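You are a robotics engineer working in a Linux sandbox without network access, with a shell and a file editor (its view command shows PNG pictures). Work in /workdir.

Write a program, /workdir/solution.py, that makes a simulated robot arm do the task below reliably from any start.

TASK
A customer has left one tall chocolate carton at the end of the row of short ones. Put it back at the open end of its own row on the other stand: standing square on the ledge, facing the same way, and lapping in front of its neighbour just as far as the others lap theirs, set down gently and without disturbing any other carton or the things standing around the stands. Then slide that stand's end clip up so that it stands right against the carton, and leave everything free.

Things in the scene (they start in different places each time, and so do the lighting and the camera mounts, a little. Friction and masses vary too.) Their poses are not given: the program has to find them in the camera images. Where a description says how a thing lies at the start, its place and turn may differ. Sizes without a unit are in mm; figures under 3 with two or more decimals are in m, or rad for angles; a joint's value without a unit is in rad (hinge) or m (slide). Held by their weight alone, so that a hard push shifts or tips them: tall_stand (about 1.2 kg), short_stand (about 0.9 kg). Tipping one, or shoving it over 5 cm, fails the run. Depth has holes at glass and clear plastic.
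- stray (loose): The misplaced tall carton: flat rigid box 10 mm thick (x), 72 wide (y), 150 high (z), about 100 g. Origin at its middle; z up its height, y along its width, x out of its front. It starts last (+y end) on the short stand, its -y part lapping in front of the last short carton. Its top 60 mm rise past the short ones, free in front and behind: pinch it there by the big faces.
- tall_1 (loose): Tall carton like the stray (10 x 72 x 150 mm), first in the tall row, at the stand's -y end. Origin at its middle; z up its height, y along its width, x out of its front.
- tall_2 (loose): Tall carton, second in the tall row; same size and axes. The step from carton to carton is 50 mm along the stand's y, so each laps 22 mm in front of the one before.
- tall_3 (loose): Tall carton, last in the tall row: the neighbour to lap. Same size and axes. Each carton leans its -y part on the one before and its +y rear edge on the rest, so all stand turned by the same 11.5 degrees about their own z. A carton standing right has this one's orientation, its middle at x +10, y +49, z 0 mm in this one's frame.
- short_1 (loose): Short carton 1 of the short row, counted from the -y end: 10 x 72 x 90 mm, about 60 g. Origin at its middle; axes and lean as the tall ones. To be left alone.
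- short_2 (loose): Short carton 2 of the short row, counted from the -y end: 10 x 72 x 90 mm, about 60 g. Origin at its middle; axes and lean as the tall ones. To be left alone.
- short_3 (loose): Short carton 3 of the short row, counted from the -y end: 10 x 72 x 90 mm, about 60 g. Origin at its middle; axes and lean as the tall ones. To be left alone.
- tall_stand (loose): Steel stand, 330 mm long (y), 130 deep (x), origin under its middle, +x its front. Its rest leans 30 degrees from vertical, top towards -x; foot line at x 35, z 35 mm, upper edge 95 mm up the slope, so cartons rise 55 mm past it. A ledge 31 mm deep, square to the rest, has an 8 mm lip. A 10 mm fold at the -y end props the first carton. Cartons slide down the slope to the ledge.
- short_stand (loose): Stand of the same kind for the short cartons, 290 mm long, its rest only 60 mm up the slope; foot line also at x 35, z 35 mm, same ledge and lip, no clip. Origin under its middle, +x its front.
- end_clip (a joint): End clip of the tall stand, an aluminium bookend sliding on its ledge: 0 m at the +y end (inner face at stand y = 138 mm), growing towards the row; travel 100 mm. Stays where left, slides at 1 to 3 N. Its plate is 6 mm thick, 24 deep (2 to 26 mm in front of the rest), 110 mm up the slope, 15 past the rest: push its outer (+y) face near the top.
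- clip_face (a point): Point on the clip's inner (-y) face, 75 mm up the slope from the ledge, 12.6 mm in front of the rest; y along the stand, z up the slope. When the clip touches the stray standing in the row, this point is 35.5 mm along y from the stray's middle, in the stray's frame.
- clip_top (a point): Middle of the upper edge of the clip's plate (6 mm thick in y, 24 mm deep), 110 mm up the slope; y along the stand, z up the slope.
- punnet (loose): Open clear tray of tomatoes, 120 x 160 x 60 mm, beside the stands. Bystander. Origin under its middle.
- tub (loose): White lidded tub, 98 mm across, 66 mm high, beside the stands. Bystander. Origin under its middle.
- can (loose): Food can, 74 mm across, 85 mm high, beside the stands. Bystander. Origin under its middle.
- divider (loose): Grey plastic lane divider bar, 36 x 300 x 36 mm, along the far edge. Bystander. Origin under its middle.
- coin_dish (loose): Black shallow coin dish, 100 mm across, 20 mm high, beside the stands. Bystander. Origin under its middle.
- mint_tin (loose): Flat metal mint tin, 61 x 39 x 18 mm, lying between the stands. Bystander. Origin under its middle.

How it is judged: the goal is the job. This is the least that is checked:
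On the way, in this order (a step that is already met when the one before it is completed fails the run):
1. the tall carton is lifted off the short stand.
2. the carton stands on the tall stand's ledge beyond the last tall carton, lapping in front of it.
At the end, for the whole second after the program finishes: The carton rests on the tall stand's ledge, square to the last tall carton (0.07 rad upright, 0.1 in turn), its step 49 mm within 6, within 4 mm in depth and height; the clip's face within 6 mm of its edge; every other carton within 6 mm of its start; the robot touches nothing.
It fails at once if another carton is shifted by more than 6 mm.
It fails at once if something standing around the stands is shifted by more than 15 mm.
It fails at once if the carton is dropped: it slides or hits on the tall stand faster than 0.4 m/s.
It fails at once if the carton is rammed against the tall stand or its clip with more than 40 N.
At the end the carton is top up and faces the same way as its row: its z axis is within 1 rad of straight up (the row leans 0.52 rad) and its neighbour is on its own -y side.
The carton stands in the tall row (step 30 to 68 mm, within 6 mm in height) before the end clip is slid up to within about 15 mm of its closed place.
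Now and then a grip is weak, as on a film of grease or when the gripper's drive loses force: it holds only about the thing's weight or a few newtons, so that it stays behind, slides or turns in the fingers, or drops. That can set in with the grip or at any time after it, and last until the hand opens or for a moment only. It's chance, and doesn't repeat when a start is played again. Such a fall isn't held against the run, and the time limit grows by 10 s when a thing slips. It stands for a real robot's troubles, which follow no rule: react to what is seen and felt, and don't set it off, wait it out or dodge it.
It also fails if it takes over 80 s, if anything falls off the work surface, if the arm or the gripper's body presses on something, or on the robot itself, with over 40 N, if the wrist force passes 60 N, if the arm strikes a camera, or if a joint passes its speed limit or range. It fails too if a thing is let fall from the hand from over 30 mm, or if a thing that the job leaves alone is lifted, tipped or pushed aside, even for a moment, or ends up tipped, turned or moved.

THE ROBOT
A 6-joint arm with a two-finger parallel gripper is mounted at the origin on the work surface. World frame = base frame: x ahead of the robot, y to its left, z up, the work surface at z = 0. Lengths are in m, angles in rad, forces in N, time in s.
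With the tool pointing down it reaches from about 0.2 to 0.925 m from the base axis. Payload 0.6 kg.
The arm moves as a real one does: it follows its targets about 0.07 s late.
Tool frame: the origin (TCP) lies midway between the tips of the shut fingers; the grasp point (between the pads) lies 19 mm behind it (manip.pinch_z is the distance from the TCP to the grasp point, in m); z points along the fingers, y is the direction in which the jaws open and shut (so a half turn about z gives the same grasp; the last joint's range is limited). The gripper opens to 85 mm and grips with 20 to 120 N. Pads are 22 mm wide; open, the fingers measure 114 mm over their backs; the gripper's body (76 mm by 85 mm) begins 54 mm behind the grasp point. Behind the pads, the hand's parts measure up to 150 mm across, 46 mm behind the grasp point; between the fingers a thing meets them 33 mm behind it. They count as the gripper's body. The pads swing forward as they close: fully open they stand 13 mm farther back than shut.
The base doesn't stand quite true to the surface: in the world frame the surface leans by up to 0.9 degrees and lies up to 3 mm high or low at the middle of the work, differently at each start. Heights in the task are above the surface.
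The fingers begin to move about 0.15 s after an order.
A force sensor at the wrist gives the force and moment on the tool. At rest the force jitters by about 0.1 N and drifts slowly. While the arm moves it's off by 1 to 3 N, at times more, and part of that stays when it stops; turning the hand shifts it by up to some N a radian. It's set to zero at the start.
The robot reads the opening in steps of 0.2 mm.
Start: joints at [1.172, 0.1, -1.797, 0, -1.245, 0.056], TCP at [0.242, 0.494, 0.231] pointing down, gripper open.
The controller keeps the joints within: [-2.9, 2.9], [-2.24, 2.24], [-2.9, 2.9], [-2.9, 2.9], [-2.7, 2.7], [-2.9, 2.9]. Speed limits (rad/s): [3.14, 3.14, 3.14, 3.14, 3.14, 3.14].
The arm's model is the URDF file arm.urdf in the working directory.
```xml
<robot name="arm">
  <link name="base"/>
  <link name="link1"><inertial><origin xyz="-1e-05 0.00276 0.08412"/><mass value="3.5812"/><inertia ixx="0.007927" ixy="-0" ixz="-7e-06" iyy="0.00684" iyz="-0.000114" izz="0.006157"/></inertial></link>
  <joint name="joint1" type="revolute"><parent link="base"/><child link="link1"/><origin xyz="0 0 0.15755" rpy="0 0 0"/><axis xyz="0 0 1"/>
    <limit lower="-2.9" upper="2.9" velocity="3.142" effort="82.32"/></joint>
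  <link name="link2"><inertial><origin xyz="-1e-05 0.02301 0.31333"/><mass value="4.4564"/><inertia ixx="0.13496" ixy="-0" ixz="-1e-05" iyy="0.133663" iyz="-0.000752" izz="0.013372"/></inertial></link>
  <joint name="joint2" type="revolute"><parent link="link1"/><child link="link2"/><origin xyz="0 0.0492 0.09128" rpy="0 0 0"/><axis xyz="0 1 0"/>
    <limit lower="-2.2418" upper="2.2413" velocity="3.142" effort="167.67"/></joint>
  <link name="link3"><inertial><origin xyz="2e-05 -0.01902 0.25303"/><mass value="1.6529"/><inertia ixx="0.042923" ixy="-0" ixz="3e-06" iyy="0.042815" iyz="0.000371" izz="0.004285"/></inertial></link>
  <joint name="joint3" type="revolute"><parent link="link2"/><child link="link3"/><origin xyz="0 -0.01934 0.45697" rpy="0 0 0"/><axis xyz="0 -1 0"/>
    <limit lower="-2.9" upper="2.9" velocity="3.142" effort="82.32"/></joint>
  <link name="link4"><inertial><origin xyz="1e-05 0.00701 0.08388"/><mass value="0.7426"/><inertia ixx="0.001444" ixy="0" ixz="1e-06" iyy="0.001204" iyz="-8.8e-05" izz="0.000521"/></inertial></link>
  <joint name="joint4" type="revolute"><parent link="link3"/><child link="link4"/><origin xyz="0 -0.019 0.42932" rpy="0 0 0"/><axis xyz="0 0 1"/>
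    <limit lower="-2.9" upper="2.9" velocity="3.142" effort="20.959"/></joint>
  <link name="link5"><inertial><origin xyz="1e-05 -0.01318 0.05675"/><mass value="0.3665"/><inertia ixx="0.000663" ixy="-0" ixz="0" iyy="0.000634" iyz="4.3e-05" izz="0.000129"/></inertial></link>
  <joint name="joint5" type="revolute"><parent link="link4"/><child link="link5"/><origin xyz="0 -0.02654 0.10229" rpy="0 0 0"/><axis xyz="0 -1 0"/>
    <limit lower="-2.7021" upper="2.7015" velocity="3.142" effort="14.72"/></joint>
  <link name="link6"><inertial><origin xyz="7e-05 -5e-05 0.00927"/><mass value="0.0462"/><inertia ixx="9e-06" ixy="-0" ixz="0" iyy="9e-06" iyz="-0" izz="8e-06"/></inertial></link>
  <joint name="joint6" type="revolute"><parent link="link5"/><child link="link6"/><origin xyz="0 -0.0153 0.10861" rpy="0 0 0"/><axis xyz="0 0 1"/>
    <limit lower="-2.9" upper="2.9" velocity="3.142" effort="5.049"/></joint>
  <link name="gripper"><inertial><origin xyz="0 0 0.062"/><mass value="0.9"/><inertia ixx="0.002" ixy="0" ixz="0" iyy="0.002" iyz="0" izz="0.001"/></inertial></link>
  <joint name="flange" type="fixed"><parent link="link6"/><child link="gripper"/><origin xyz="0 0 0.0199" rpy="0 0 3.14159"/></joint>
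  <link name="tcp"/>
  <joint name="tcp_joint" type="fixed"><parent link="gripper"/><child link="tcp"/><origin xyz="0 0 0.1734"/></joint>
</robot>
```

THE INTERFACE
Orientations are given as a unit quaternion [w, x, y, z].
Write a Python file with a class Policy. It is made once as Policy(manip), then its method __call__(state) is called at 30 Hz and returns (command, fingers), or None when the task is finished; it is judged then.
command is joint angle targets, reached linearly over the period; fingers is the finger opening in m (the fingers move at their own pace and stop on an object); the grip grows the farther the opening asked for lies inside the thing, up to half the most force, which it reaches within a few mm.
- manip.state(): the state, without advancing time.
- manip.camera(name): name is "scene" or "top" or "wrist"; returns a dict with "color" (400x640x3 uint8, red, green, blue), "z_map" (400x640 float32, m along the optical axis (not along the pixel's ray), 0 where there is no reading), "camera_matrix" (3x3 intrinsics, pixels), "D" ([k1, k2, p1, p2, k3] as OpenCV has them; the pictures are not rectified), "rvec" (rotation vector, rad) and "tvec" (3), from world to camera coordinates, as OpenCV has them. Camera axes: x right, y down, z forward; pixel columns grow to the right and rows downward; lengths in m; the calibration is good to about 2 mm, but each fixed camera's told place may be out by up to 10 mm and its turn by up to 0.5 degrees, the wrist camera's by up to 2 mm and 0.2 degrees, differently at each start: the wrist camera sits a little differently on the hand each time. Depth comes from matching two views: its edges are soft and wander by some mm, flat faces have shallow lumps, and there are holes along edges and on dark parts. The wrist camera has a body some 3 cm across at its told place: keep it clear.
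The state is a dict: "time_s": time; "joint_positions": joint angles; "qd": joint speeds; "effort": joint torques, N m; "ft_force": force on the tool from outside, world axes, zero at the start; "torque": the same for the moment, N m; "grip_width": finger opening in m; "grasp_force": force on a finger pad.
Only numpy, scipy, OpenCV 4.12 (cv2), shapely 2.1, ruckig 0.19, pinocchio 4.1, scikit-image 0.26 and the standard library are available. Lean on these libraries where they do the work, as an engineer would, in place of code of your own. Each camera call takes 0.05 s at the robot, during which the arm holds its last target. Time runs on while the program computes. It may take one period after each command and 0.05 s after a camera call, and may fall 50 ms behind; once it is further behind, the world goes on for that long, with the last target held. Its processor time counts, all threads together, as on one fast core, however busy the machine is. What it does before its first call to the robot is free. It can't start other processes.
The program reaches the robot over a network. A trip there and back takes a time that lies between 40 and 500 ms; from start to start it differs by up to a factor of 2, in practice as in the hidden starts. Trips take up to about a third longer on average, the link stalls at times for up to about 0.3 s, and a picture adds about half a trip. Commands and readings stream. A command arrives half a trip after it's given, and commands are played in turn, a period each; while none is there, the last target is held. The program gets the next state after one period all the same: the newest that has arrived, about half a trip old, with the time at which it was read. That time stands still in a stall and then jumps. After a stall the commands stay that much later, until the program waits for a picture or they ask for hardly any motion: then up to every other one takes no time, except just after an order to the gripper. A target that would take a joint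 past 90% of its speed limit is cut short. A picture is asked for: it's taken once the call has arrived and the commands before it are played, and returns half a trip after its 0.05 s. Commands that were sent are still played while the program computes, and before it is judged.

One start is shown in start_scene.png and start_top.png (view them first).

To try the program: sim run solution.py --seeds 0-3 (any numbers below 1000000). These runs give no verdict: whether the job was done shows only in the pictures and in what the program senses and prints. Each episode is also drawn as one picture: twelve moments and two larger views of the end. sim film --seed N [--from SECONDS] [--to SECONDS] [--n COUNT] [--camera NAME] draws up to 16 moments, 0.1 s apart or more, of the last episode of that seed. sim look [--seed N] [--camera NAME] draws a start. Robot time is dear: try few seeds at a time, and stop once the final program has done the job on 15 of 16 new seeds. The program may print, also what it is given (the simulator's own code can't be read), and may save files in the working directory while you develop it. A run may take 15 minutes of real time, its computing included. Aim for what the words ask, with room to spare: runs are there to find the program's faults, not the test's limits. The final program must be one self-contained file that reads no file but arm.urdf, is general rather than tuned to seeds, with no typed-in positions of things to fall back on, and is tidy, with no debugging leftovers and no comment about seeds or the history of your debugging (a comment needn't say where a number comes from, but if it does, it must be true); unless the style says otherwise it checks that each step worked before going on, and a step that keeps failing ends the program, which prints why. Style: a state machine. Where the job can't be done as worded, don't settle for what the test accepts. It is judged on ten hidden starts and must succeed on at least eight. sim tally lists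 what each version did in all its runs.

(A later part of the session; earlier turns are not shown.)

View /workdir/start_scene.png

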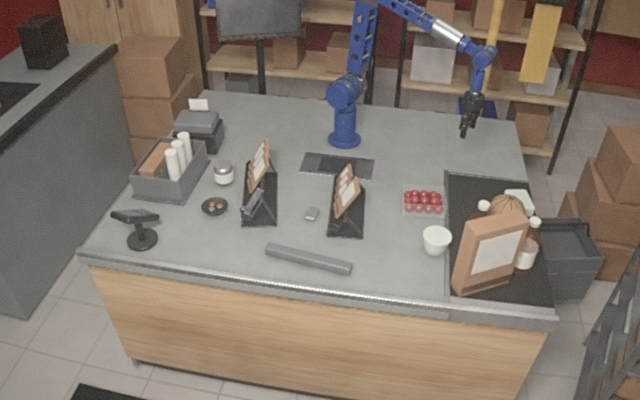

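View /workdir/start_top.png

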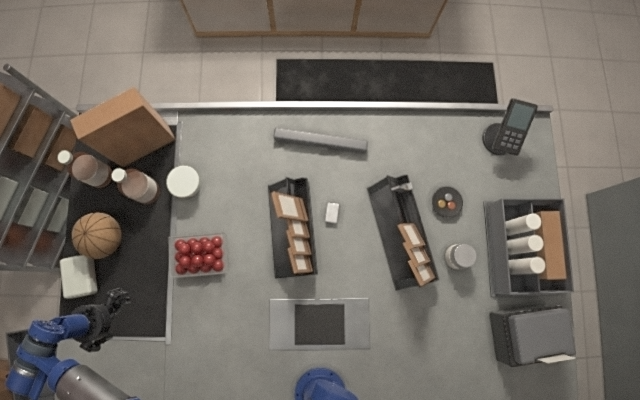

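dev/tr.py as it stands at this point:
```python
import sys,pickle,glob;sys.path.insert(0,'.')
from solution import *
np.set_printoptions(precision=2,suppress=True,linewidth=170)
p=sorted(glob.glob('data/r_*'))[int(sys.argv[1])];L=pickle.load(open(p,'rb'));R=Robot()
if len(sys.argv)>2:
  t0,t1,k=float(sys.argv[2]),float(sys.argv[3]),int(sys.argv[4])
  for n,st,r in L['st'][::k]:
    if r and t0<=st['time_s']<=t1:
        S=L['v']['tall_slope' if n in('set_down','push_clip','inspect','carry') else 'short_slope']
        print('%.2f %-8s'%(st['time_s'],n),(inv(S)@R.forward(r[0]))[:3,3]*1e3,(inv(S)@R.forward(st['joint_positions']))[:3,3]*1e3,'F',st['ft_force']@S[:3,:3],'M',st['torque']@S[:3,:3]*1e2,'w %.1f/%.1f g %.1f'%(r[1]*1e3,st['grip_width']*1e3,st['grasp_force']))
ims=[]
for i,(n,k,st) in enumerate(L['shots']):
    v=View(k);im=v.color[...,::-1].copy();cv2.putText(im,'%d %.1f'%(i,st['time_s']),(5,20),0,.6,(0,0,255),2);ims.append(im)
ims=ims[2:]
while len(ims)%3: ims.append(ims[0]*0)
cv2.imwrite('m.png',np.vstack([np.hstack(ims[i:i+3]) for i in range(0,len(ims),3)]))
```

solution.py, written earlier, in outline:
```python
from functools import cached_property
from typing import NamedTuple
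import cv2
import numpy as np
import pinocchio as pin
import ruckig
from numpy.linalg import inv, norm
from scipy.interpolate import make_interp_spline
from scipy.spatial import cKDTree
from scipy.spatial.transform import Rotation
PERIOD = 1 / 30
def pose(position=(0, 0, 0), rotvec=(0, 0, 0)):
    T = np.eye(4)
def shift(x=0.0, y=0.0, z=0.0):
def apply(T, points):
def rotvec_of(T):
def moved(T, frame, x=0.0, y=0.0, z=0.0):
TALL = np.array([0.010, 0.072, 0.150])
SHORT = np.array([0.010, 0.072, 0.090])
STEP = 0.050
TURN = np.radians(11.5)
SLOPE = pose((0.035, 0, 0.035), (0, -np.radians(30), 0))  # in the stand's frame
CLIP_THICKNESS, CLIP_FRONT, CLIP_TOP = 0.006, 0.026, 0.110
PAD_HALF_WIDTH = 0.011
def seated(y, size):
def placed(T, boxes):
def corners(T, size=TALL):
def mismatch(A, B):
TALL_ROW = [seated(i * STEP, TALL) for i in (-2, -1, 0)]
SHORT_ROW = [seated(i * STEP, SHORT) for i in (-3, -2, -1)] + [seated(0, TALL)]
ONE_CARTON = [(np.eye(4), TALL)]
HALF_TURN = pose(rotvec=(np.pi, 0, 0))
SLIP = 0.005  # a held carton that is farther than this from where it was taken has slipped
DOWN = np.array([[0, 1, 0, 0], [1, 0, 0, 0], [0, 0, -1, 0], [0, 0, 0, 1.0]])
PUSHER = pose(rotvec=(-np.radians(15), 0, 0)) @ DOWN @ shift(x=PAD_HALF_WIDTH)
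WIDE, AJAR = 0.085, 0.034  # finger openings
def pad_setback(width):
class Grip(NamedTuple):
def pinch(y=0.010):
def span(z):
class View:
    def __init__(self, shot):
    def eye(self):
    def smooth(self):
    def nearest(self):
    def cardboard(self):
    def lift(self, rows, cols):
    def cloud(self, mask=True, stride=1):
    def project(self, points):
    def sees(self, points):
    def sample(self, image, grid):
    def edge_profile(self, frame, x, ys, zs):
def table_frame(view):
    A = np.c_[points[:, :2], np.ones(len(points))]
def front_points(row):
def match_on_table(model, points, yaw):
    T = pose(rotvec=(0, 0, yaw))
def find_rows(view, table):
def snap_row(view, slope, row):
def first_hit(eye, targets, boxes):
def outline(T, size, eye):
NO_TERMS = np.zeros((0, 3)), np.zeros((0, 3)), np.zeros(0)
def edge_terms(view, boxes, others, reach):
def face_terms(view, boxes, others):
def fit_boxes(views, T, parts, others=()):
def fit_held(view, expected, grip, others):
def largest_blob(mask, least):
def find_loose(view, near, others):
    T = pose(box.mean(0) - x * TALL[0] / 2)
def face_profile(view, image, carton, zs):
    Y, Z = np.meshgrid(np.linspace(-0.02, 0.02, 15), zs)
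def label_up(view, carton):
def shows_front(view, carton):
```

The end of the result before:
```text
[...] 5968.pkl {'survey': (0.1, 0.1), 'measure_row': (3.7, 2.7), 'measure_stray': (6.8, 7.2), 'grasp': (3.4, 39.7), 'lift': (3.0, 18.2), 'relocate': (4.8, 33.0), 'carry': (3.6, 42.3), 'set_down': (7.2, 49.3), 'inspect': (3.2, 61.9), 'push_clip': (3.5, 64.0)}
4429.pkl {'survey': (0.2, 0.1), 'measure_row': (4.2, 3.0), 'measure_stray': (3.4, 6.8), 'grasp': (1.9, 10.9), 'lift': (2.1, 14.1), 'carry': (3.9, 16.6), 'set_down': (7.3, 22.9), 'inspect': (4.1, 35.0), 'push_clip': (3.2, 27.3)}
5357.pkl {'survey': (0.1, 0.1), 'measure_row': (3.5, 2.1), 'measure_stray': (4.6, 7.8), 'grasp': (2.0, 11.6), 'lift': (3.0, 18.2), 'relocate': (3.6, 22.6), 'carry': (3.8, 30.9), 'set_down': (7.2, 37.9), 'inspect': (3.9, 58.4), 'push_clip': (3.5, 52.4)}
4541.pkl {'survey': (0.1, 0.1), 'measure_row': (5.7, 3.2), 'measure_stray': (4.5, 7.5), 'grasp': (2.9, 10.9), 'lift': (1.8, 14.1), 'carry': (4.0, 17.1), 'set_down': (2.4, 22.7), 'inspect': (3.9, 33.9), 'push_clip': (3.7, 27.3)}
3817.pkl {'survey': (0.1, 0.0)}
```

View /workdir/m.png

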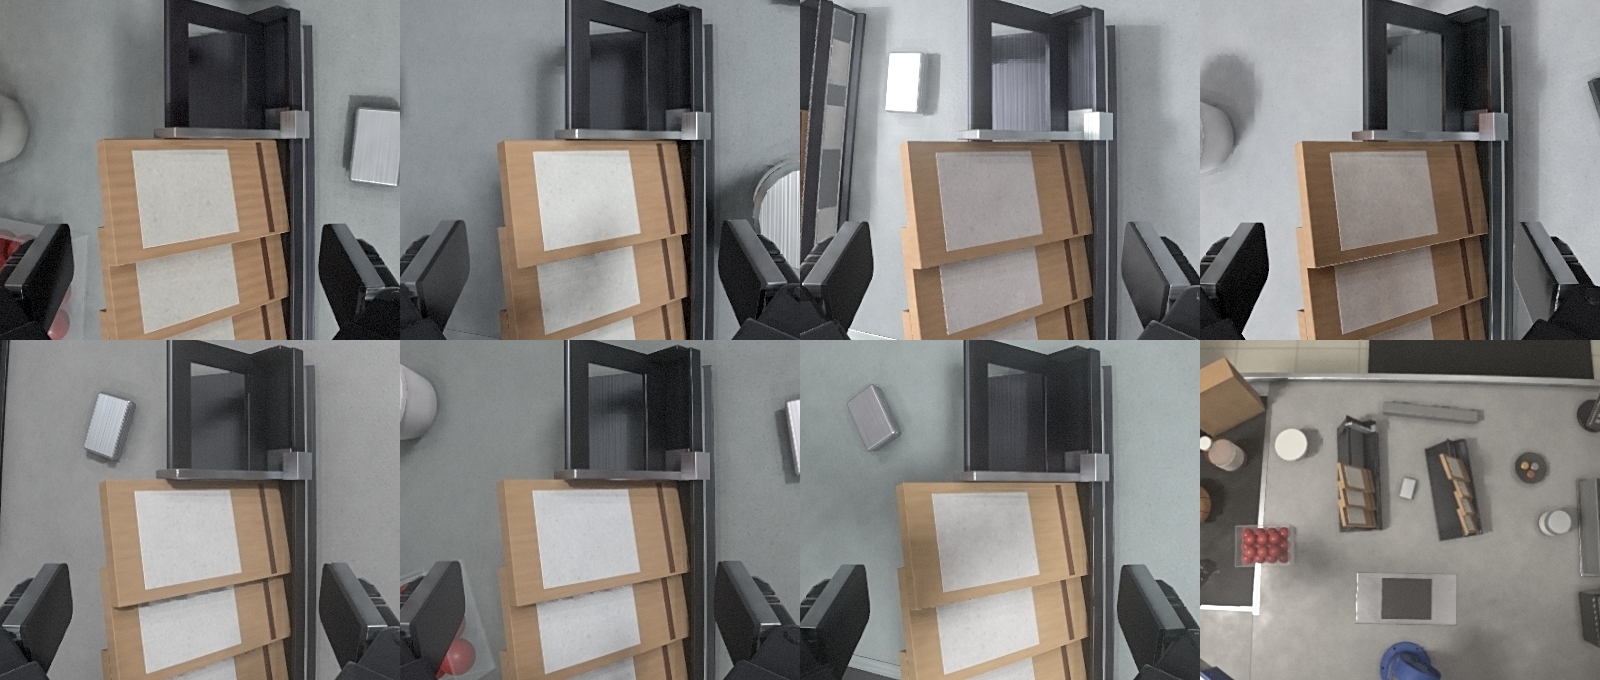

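```bash
cd /workdir; cat > dev/j.py <<'E'
import sys,pickle,glob,time;sys.path.insert(0,'.')
import solution
from solution import *
np.set_printoptions(precision=2,suppress=True,linewidth=170)
m0=solution.match_on_table;rec=[]
def m(model,points,yaw):
    r=m0(model,points,yaw);rec.append((round(r[0]*1e3,1),len(model),points.mean(0)[:2].round(2).tolist()));return r
solution.match_on_table=m
seen=set();ims=[]
for p in sorted(glob.glob('data/r_*')):
    L=pickle.load(open(p,'rb'));t=View(L['shots'][1][1]);k=tuple(t.eye.round(4))
    if k in seen: continue
    seen.add(k);rec.clear();r=find_rows(t,table_frame(t));print(p[-8:],r is not None,[(float(a),b,c) for a,b,c in sorted(rec)[:4]])
    if r is not None:
        V=L['v'];print('     ',(inv(V['tall_slope'])@r[0])[:3,3]*1e3,(inv(V['short_slope'])@r[1])[:3,3]*1e3)
im=t.color[...,::-1].copy();im2=im.copy();im2[t.cardboard]=(0,255,0)
cv2.imwrite('m.png',cv2.resize(np.hstack([im[80:280,220:460],im2[80:280,220:460]]),None,fx=3,fy=3,interpolation=0))
E
python3 dev/j.py; cp m.png m2.png; python3 dev/tr.py -5 13 18 5;python3 dev/tr.py -5 26 28.5 5; echo; python3 dev/tr.py -3 13.5 15.5 4; echo;  python3 dev/tr.py -8 21 24 5;echo; python3 dev/tr.py -2 21 24 5
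```

View /workdir/m2.png

```text
6873.pkl True [(12.9, 396, [0.51, 0.05]), (14.9, 348, [0.59, -0.27]), (24.1, 396, [0.59, -0.27]), (26.9, 348, [0.51, 0.05])]
      [4.46 1.66 5.27] [ 0.53 -6.7   6.35]
0962.pkl True [(8.2, 396, [0.33, -0.19]), (12.7, 348, [0.34, 0.17]), (24.0, 396, [0.34, 0.17]), (25.3, 348, [0.33, -0.19])]
      [8.36 1.15 5.93] [ 10.67 -14.54   1.08]
0971.pkl True [(8.4, 396, [0.39, -0.15]), (12.0, 348, [0.44, 0.09]), (23.2, 396, [0.44, 0.09]), (25.0, 348, [0.39, -0.15])]
      [-14.68  -3.42   1.88] [-12.78 -15.14   3.05]
0972.pkl True [(13.8, 396, [0.42, 0.24]), (18.3, 348, [0.41, -0.29]), (26.2, 396, [0.41, -0.29]), (28.1, 348, [0.42, 0.24])]
      [-4.53 -3.27 -7.13] [-11.07 -23.84  -4.09]
1021.pkl True [(13.7, 396, [0.43, 0.2]), (14.9, 348, [0.5, -0.28]), (23.4, 396, [0.5, -0.28]), (27.9, 348, [0.43, -0.69])]
      [2.   2.69 7.76] [-3.22 -7.34  8.47]
5930.pkl True [(10.6, 348, [0.47, -0.14]), (15.8, 396, [0.4, 0.13]), (21.2, 396, [0.47, -0.14]), (28.4, 348, [0.4, 0.13])]
      [  1.7  -10.67   2.93] [ 1.17 -0.78  2.06]
5951.pkl True [(14.3, 348, [0.41, 0.24]), (14.9, 396, [0.33, -0.27]), (24.6, 396, [0.41, 0.24]), (28.0, 348, [0.42, -0.68])]
      [-14.78 -10.4    7.48] [-2.91 -4.97  3.66]
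5957.pkl True [(8.6, 396, [0.36, -0.18]), (15.3, 348, [0.44, 0.08]), (22.9, 396, [0.44, 0.08]), (26.6, 348, [0.36, -0.18])]
      [-4.96 11.12  8.61] [  0.71 -15.84   6.99]
5968.pkl True [(9.9, 348, [0.53, -0.17]), (14.3, 396, [0.48, 0.07]), (20.7, 396, [0.53, -0.17]), (29.4, 348, [0.48, 0.07])]
      [-1.57 -0.84 -4.44] [-2.79  0.85 -5.97]
4429.pkl True [(13.3, 348, [0.54, 0.17]), (13.3, 396, [0.44, -0.2]), (24.0, 396, [0.54, 0.17]), (29.4, 348, [0.44, -0.2])]
      [ -5.36 -14.57   7.66] [ -6.32 -14.99   7.43]
5357.pkl True [(19.2, 348, [0.41, -0.21]), (20.0, 396, [0.38, 0.13]), (24.9, 396, [0.41, -0.21]), (27.2, 348, [0.41, -0.21])]
      [-0.6  -7.82  3.98] [ -4.86 -29.39   6.23]
4541.pkl True [(9.3, 396, [0.33, -0.21]), (13.4, 348, [0.39, 0.23]), (24.8, 396, [0.39, 0.23]), (25.3, 348, [0.33, -0.21])]
      [ 6.53 -4.65 -1.82] [  4.97 -15.77  -3.89]
3817.pkl False [(17.7, 348, [0.51, -0.13]), (21.6, 396, [0.51, -0.13]), (28.6, 348, [0.41, -0.68]), (30.3, 396, [0.41, -0.68])]
13.20 grasp    [ 10.64  10.   109.97] [ 10.7    9.71 109.67] F [-0.13 -0.11  0.21] M [ 0.24 31.32 -0.49] w 2.0/14.9 g 0.0
13.36 grasp    [ 10.64  10.   109.97] [ 10.71   9.73 109.74] F [-0.43 -0.02  0.05] M [ 0.36 35.66 -0.44] w 2.0/10.7 g 0.1
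13.49 grasp    [ 10.64  10.   109.97] [ 10.99   9.91 109.89] F [0.51 0.33 0.13] M [ 2.78 13.41  5.96] w 2.0/9.2 g 58.3
13.69 lift     [ 10.76  10.   110.19] [ 10.99   9.91 109.89] F [ 0.49  0.28 -0.1 ] M [ 2.28 14.1   4.9 ] w 2.0/9.2 g 58.3
13.87 lift     [ 12.52  10.01 113.28] [ 10.97   9.91 109.9 ] F [ 0.98  0.14 -0.63] M [-0.12  7.3   5.37] w 2.0/9.2 g 58.3
14.00 lift     [ 12.62  10.01 114.28] [ 10.95   9.92 109.9 ] F [ 0.87  0.24 -0.86] M [-1.22  5.76  5.91] w 2.0/9.2 g 58.3
14.12 lift     [ 12.6   10.04 122.37] [ 10.97   9.96 109.93] F [ 1.25  0.16 -1.57] M [ 2.19 -1.6   8.1 ] w 2.0/9.4 g 43.7
14.36 lift     [ 12.59  10.05 125.45] [ 12.01   9.98 112.77] F [-0.97 -0.29 -0.81] M [ 0.67 46.22 -1.05] w 2.0/9.7 g 17.5
14.52 lift     [ 12.59  10.05 125.45] [ 12.45  10.11 114.57] F [-0.28 -0.07 -2.02] M [ 4.78 39.28 -1.42] w 2.0/9.7 g 17.5
15.43 lift     [ 12.58  10.02 125.33] [ 12.5   10.47 125.87] F [-0.92  0.15 -1.51] M [ 2.49 45.43 -1.37] w 2.0/9.7 g 17.5
15.58 lift     [ 12.45   9.58 123.15] [ 12.52  10.23 125.62] F [-0.56  0.11 -1.55] M [ 1.92 45.84 -1.43] w 2.0/9.7 g 17.5
15.78 lift     [ 12.29   9.07 120.69] [ 12.57  10.09 125.47] F [-0.66  0.16 -1.73] M [ 1.94 47.22 -1.27] w 2.0/9.7 g 17.5
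15.94 lift     [ 12.14   8.56 118.23] [ 12.28   9.04 124.04] F [ 0.37  0.07 -1.03] M [ 3.96 30.61 -2.64] w 2.0/9.7 g 17.5
16.08 lift     [ 11.98   8.06 115.78] [ 12.39   8.72 121.63] F [ 0.15  0.27 -1.07] M [ 3.   44.4  -1.16] w 2.0/9.7 g 17.5
16.20 lift     [ 11.83   7.56 113.34] [ 12.43   8.43 119.84] F [-0.3   0.21 -1.6 ] M [ 4.06 47.81 -2.01] w 2.0/9.7 g 17.5
16.45 lift     [ 11.79   7.42 112.68] [ 12.24   8.21 117.17] F [-0.59  0.43 -0.96] M [ 4.97 43.86 -2.76] w 2.0/9.7 g 17.5
16.59 lift     [ 11.79   7.42 112.68] [ 12.05   7.94 115.16] F [-0.17  0.22 -0.93] M [ 7.33 41.05 -3.83] w 2.0/9.7 g 17.5
16.77 lift     [ 11.79   7.42 112.68] [ 11.88   8.17 113.26] F [-0.8   0.49  1.83] M [12.09 46.71 -6.25] w 2.0/9.7 g 17.5
16.93 lift     [ 11.79   7.42 112.68] [ 11.83   8.22 113.15] F [-0.33  0.65  1.39] M [12.29 44.15 -6.14] w 34.0/9.7 g 17.4
17.12 lift     [ 11.79   7.42 112.68] [ 11.82   8.17 113.13] F [-0.3   0.5   1.43] M [14.57 42.71 -5.54] w 34.0/9.7 g 17.5
17.28 lift     [ 11.79   7.42 112.68] [ 11.75   7.99 113.02] F [0.05 0.46 1.79] M [17.66 31.98 -5.75] w 34.0/9.7 g 17.5
17.38 lift     [ 11.79   7.42 112.68] [ 11.62   7.46 112.78] F [ 0.43 -0.51  0.5 ] M [ 4.72 33.45 -3.06] w 34.0/16.9 g 0.0
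17.61 lift     [ 11.77   7.48 113.51] [ 11.59   7.02 112.49] F [ 0.11 -0.25 -0.49] M [ 5.63 34.34 -2.28] w 34.0/34.0 g 0.0
17.77 lift     [ 11.48   8.58 127.94] [ 11.66   6.98 112.45] F [ 0.07  0.01 -0.43] M [ 5.63 34.45 -2.46] w 34.0/34.0 g 0.0
17.93 lift     [ 10.86  10.94 159.2 ] [ 11.69   6.96 112.43] F [ 0.16  0.03 -0.46] M [ 5.87 34.45 -2.52] w 34.0/34.0 g 0.0
26.05 grasp    [  8.91  14.52 109.48] [  8.76  14.12 109.  ] F [-0.4  -0.16 -0.01] M [ 1.3  33.02 -0.4 ] w 34.0/34.0 g 0.0
26.22 grasp    [  8.91  14.52 109.48] [  8.8   14.17 108.9 ] F [-0.21 -0.01 -0.27] M [ 0.46 33.39  0.01] w 13.7/34.0 g 0.0
26.27 grasp    [  8.91  14.52 109.48] [  8.79  14.16 108.9 ] F [ 0.03 -0.08 -0.41] M [ 1.37 33.79  0.38] w 8.4/34.0 g 0.0
26.56 grasp    [  8.91  14.52 109.48] [  8.87  14.19 109.02] F [ 0.1   0.25 -0.41] M [ 0.91 32.67  0.14] w 3.1/34.0 g 0.0
26.68 grasp    [  8.91  14.52 109.48] [  8.95  14.22 109.15] F [ 0.07  0.3  -0.34] M [ 0.95 33.24  0.18] w 2.0/19.3 g 0.0
26.81 grasp    [  8.91  14.52 109.48] [  8.99  14.23 109.22] F [-0.1   0.24 -0.46] M [ 1.07 32.92  0.09] w 2.0/13.9 g 0.0
27.06 grasp    [  8.91  14.52 109.48] [  9.59  14.62 109.6 ] F [ 0.86 -0.54  0.09] M [-8.92  8.61 -4.61] w 2.0/9.2 g 58.3
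27.19 lift     [  9.31  14.52 110.18] [  9.59  14.68 109.65] F [ 1.58  0.01 -0.05] M [  3.12 -20.17  -2.47] w 2.0/9.2 g 58.8
27.34 lift     [ 10.89  14.52 112.94] [  9.38  14.63 109.62] F [ 1.28  0.15 -0.26] M [ 5.35 -3.13 -1.  ] w 2.0/9.9 g 3.5
27.53 lift     [ 10.89  14.53 114.9 ] [  9.23  14.68 109.68] F [ 1.3   0.16 -0.35] M [ 5.59 -5.62 -1.96] w 2.0/10.2 g 3.3
27.69 lift     [ 10.87  14.56 123.33] [  9.19  14.73 109.82] F [ 1.62  0.18 -0.57] M [ 7.85 -2.79 -1.38] w 2.0/10.2 g 3.2
27.88 lift     [ 10.87  14.57 124.95] [ 10.34  14.56 112.89] F [-0.28 -0.18 -0.28] M [-2.37 46.53 -0.72] w 2.0/9.9 g 2.2
27.93 lift     [ 10.87  14.57 124.95] [ 10.35  14.58 113.22] F [-0.79  0.11 -0.96] M [-1.55 47.35 -1.03] w 2.0/9.9 g 3.1

13.62 grasp    [ 10.86  10.04 110.39] [ 10.93   9.77 110.13] F [0.47 0.13 0.59] M [ 0.93 34.45 -0.81] w 2.0/14.1 g 0.0
13.73 grasp    [ 10.86  10.04 110.39] [ 10.92   9.8  110.17] F [-0.01  0.04  0.37] M [ 1.31 36.77 -0.29] w 2.0/10.7 g 0.1
13.89 grasp    [ 10.86  10.04 110.39] [ 10.84   9.91 110.3 ] F [0.17 0.06 0.09] M [-2.21 39.95 -1.7 ] w 2.0/9.2 g 58.3
14.01 lift     [ 10.88  10.04 110.42] [ 10.84   9.91 110.31] F [0.07 0.03 0.18] M [-1.91 39.78 -1.84] w 2.0/9.2 g 58.3
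14.14 lift     [ 12.11  10.05 112.58] [ 10.83   9.92 110.3 ] F [-0.01  0.13 -0.55] M [ 1.3  41.47 -1.23] w 2.0/9.7 g 14.4
14.25 lift     [ 12.85  10.05 113.86] [ 10.85   9.96 110.32] F [ 0.24  0.04 -0.53] M [ 1.58 42.22 -1.52] w 2.0/9.9 g 14.2
14.39 lift     [ 12.85  10.06 115.8 ] [ 10.88  10.02 110.36] F [-0.09  0.19 -0.58] M [ 1.06 40.99 -1.31] w 2.0/9.9 g 14.2
14.50 lift     [ 12.83  10.1  122.79] [ 10.9   10.06 110.39] F [-0.03  0.09 -0.59] M [-0.15 42.2  -1.14] w 2.0/9.9 g 14.2
14.66 lift     [ 12.83  10.12 125.85] [ 12.41  10.12 112.8 ] F [ 0.06  0.26 -0.68] M [-0.56 41.29 -1.13] w 2.0/9.9 g 14.2
14.77 lift     [ 12.83  10.12 125.86] [ 13.13  10.47 114.27] F [ 0.39  0.18 -0.89] M [ 1.58 40.61 -1.43] w 2.0/9.9 g 14.2
14.96 lift     [ 12.83  10.12 125.86] [ 12.76   9.9  117.42] F [ 0.5   1.08 -1.4 ] M [-0.3  41.37 -2.7 ] w 2.0/9.9 g 14.2

21.02 set_down [ 11.55  59.65 112.66] [ 12.83  59.89 122.85] F [-0.47 -0.61  0.31] M [ 1.   41.35  0.52] w 2.0/9.2 g 58.3
21.19 set_down [ 11.55  59.65 112.66] [ 12.29  59.65 118.18] F [-0.41  0.77  0.53] M [ 0.05 41.27  0.52] w 2.0/9.2 g 58.3
21.35 set_down [ 11.55  59.65 112.66] [ 11.78  59.64 114.15] F [-0.47 -0.26 -0.46] M [ 0.8  42.32 -0.14] w 2.0/9.2 g 58.3
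21.52 set_down [ 11.54  59.65 112.55] [ 11.6   59.52 112.35] F [-0.63 -0.21 -0.09] M [ 0.49 41.99  0.28] w 2.0/9.2 g 58.3
21.69 set_down [ 11.5   59.65 112.13] [ 11.61  59.52 112.34] F [-0.7  -0.41 -0.1 ] M [ 0.13 41.84  1.13] w 2.0/9.2 g 58.3
21.84 set_down [ 11.47  59.65 111.72] [ 11.61  59.53 112.35] F [-0.7  -0.42 -0.06] M [ 0.56 41.85  0.59] w 2.0/9.2 g 58.3
22.03 set_down [ 11.43  59.65 111.3 ] [ 11.53  59.6  112.35] F [-0.86 -0.47 -0.02] M [ 0.48 41.81  0.17] w 2.0/9.2 g 58.3
22.20 set_down [ 11.39  59.65 110.89] [ 11.38  59.86 112.36] F [-0.52 -0.32  0.16] M [ 0.71 42.22  0.47] w 2.0/9.2 g 58.3
22.29 set_down [ 11.35  59.65 110.47] [ 11.36  59.89 112.25] F [-1.11 -0.28 -0.28] M [ 0.1  42.38  0.62] w 2.0/9.2 g 58.3
22.53 set_down [ 11.32  59.65 110.06] [ 11.41  59.72 111.34] F [-0.85 -0.17 -0.3 ] M [-0.18 41.26  0.53] w 2.0/9.2 g 58.3
22.67 set_down [ 11.28  59.65 109.64] [ 11.38  59.74 110.98] F [-0.69 -0.34  0.99] M [-4.52 40.79  0.51] w 2.0/9.2 g 58.4
22.87 set_down [ 11.3   59.7  110.17] [ 11.33  59.83 110.94] F [-0.4  -0.61  3.46] M [-21.14  28.58   0.95] w 2.0/9.2 g 58.8
23.02 set_down [ 11.37  59.77 111.27] [ 11.29  59.89 110.92] F [ 0.05 -1.53  6.07] M [-39.56  18.52  -0.28] w 34.0/9.2 g 59.2
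23.19 set_down [ 11.37  59.77 111.27] [ 11.25  59.93 110.91] F [ 0.43 -1.98  8.08] M [-55.06  10.12   1.07] w 34.0/9.2 g 59.5
23.27 set_down [ 11.37  59.77 111.27] [ 11.25  59.93 110.91] F [ 0.42 -2.11  8.14] M [-56.29  10.     0.97] w 34.0/9.2 g 59.5
23.52 set_down [ 11.37  59.77 111.27] [ 11.38  59.85 110.89] F [-1.47  0.02  2.09] M [-5.88 42.6  -0.39] w 34.0/9.7 g 21.1
23.69 set_down [ 11.37  59.77 111.3 ] [ 11.55  59.73 110.68] F [-0.65 -0.29  0.77] M [ 1.41 33.62  1.35] w 34.0/33.5 g 0.0
23.86 set_down [ 11.37  59.77 117.94] [ 11.61  59.66 110.67] F [-0.59 -0.49  0.57] M [ 0.62 34.26  0.46] w 34.0/34.0 g 0.0
24.00 set_down [ 11.34  59.79 144.64] [ 11.59  59.58 110.66] F [-0.69 -0.45  0.48] M [ 0.16 33.09  0.23] w 34.0/34.0 g 0.0

21.14 set_down [ 11.55  59.73 112.41] [ 11.49  59.51 112.4 ] F [-0.25 -0.75 -0.06] M [-3.55 39.6  -2.53] w 2.0/9.7 g 16.6
21.32 set_down [ 11.51  59.73 111.99] [ 11.49  59.52 112.4 ] F [-0.06 -0.77 -0.02] M [-3.2  39.28 -1.73] w 2.0/9.7 g 16.6
21.50 set_down [ 11.47  59.73 111.58] [ 11.52  59.75 112.41] F [-0.14 -0.97 -0.31] M [-2.92 39.01 -1.54] w 2.0/9.7 g 16.6
21.65 set_down [ 11.43  59.73 111.16] [ 11.58  59.94 112.38] F [-0.2  -0.54  0.08] M [-2.93 39.35 -2.17] w 2.0/9.7 g 16.6
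21.83 set_down [ 11.4   59.73 110.75] [ 11.58  59.96 111.91] F [-0.45 -0.9   0.01] M [-4.06 40.7  -2.02] w 2.0/9.7 g 16.6
21.99 set_down [ 11.36  59.73 110.33] [ 11.47  59.81 111.28] F [-0.25 -1.24 -0.29] M [-4.72 39.4  -2.2 ] w 2.0/9.7 g 16.6
22.15 set_down [ 11.32  59.73 109.92] [ 11.42  59.76 110.84] F [-0.36 -0.88  0.06] M [-3.86 40.52 -1.99] w 2.0/9.7 g 16.6
22.30 set_down [ 11.28  59.73 109.5 ] [ 11.38  59.74 110.45] F [-0.25 -0.94  0.04] M [-3.7  40.55 -2.62] w 2.0/9.7 g 16.6
22.50 set_down [ 11.24  59.73 109.09] [ 11.31  59.72 109.86] F [-0.15 -1.3  -0.6 ] M [-3.56 40.5  -2.77] w 2.0/9.7 g 16.6
22.62 set_down [ 11.21  59.73 108.67] [ 11.3   59.87 109.8 ] F [-0.61 -1.05  0.9 ] M [-7.69 44.58 -2.96] w 2.0/9.7 g 16.8
22.83 set_down [ 11.29  59.9  110.02] [ 11.3   60.   109.48] F [-0.88 -1.03  1.77] M [-9.24 47.55 -2.9 ] w 2.0/9.7 g 16.9
22.98 set_down [ 11.29  59.91 110.08] [ 11.26  59.95 108.92] F [-0.5  -1.01  2.04] M [-5.69 43.36 -3.54] w 34.0/9.7 g 16.9
23.15 set_down [ 11.29  59.91 110.08] [ 11.37  59.57 108.85] F [-0.57 -0.9   0.13] M [-3.39 40.4  -2.71] w 34.0/9.7 g 16.4
23.32 set_down [ 11.29  59.91 110.08] [ 11.43  59.18 109.04] F [-0.19 -0.64 -0.32] M [-1.97 39.98 -1.9 ] w 34.0/9.7 g 16.3
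23.48 set_down [ 11.29  59.91 110.08] [ 11.45  59.32 109.44] F [ 0.31 -0.2   0.71] M [-2.58 30.79 -0.79] w 34.0/29.3 g 0.0
23.65 set_down [ 11.29  59.91 113.93] [ 11.34  59.66 109.84] F [ 0.46 -0.26  0.43] M [-1.4  32.18 -0.6 ] w 34.0/34.0 g 0.0
23.82 set_down [ 11.28  59.94 136.99] [ 11.3   59.83 110.02] F [ 0.45 -0.49  0.6 ] M [-2.49 31.28  0.15] w 34.0/34.0 g 0.0
23.98 set_down [ 11.27  59.98 169.72] [ 11.14  59.54 112.1 ] F [ 0.45 -1.03  0.25] M [-2.28 32.83 -1.24] w 34.0/34.0 g 0.0
```

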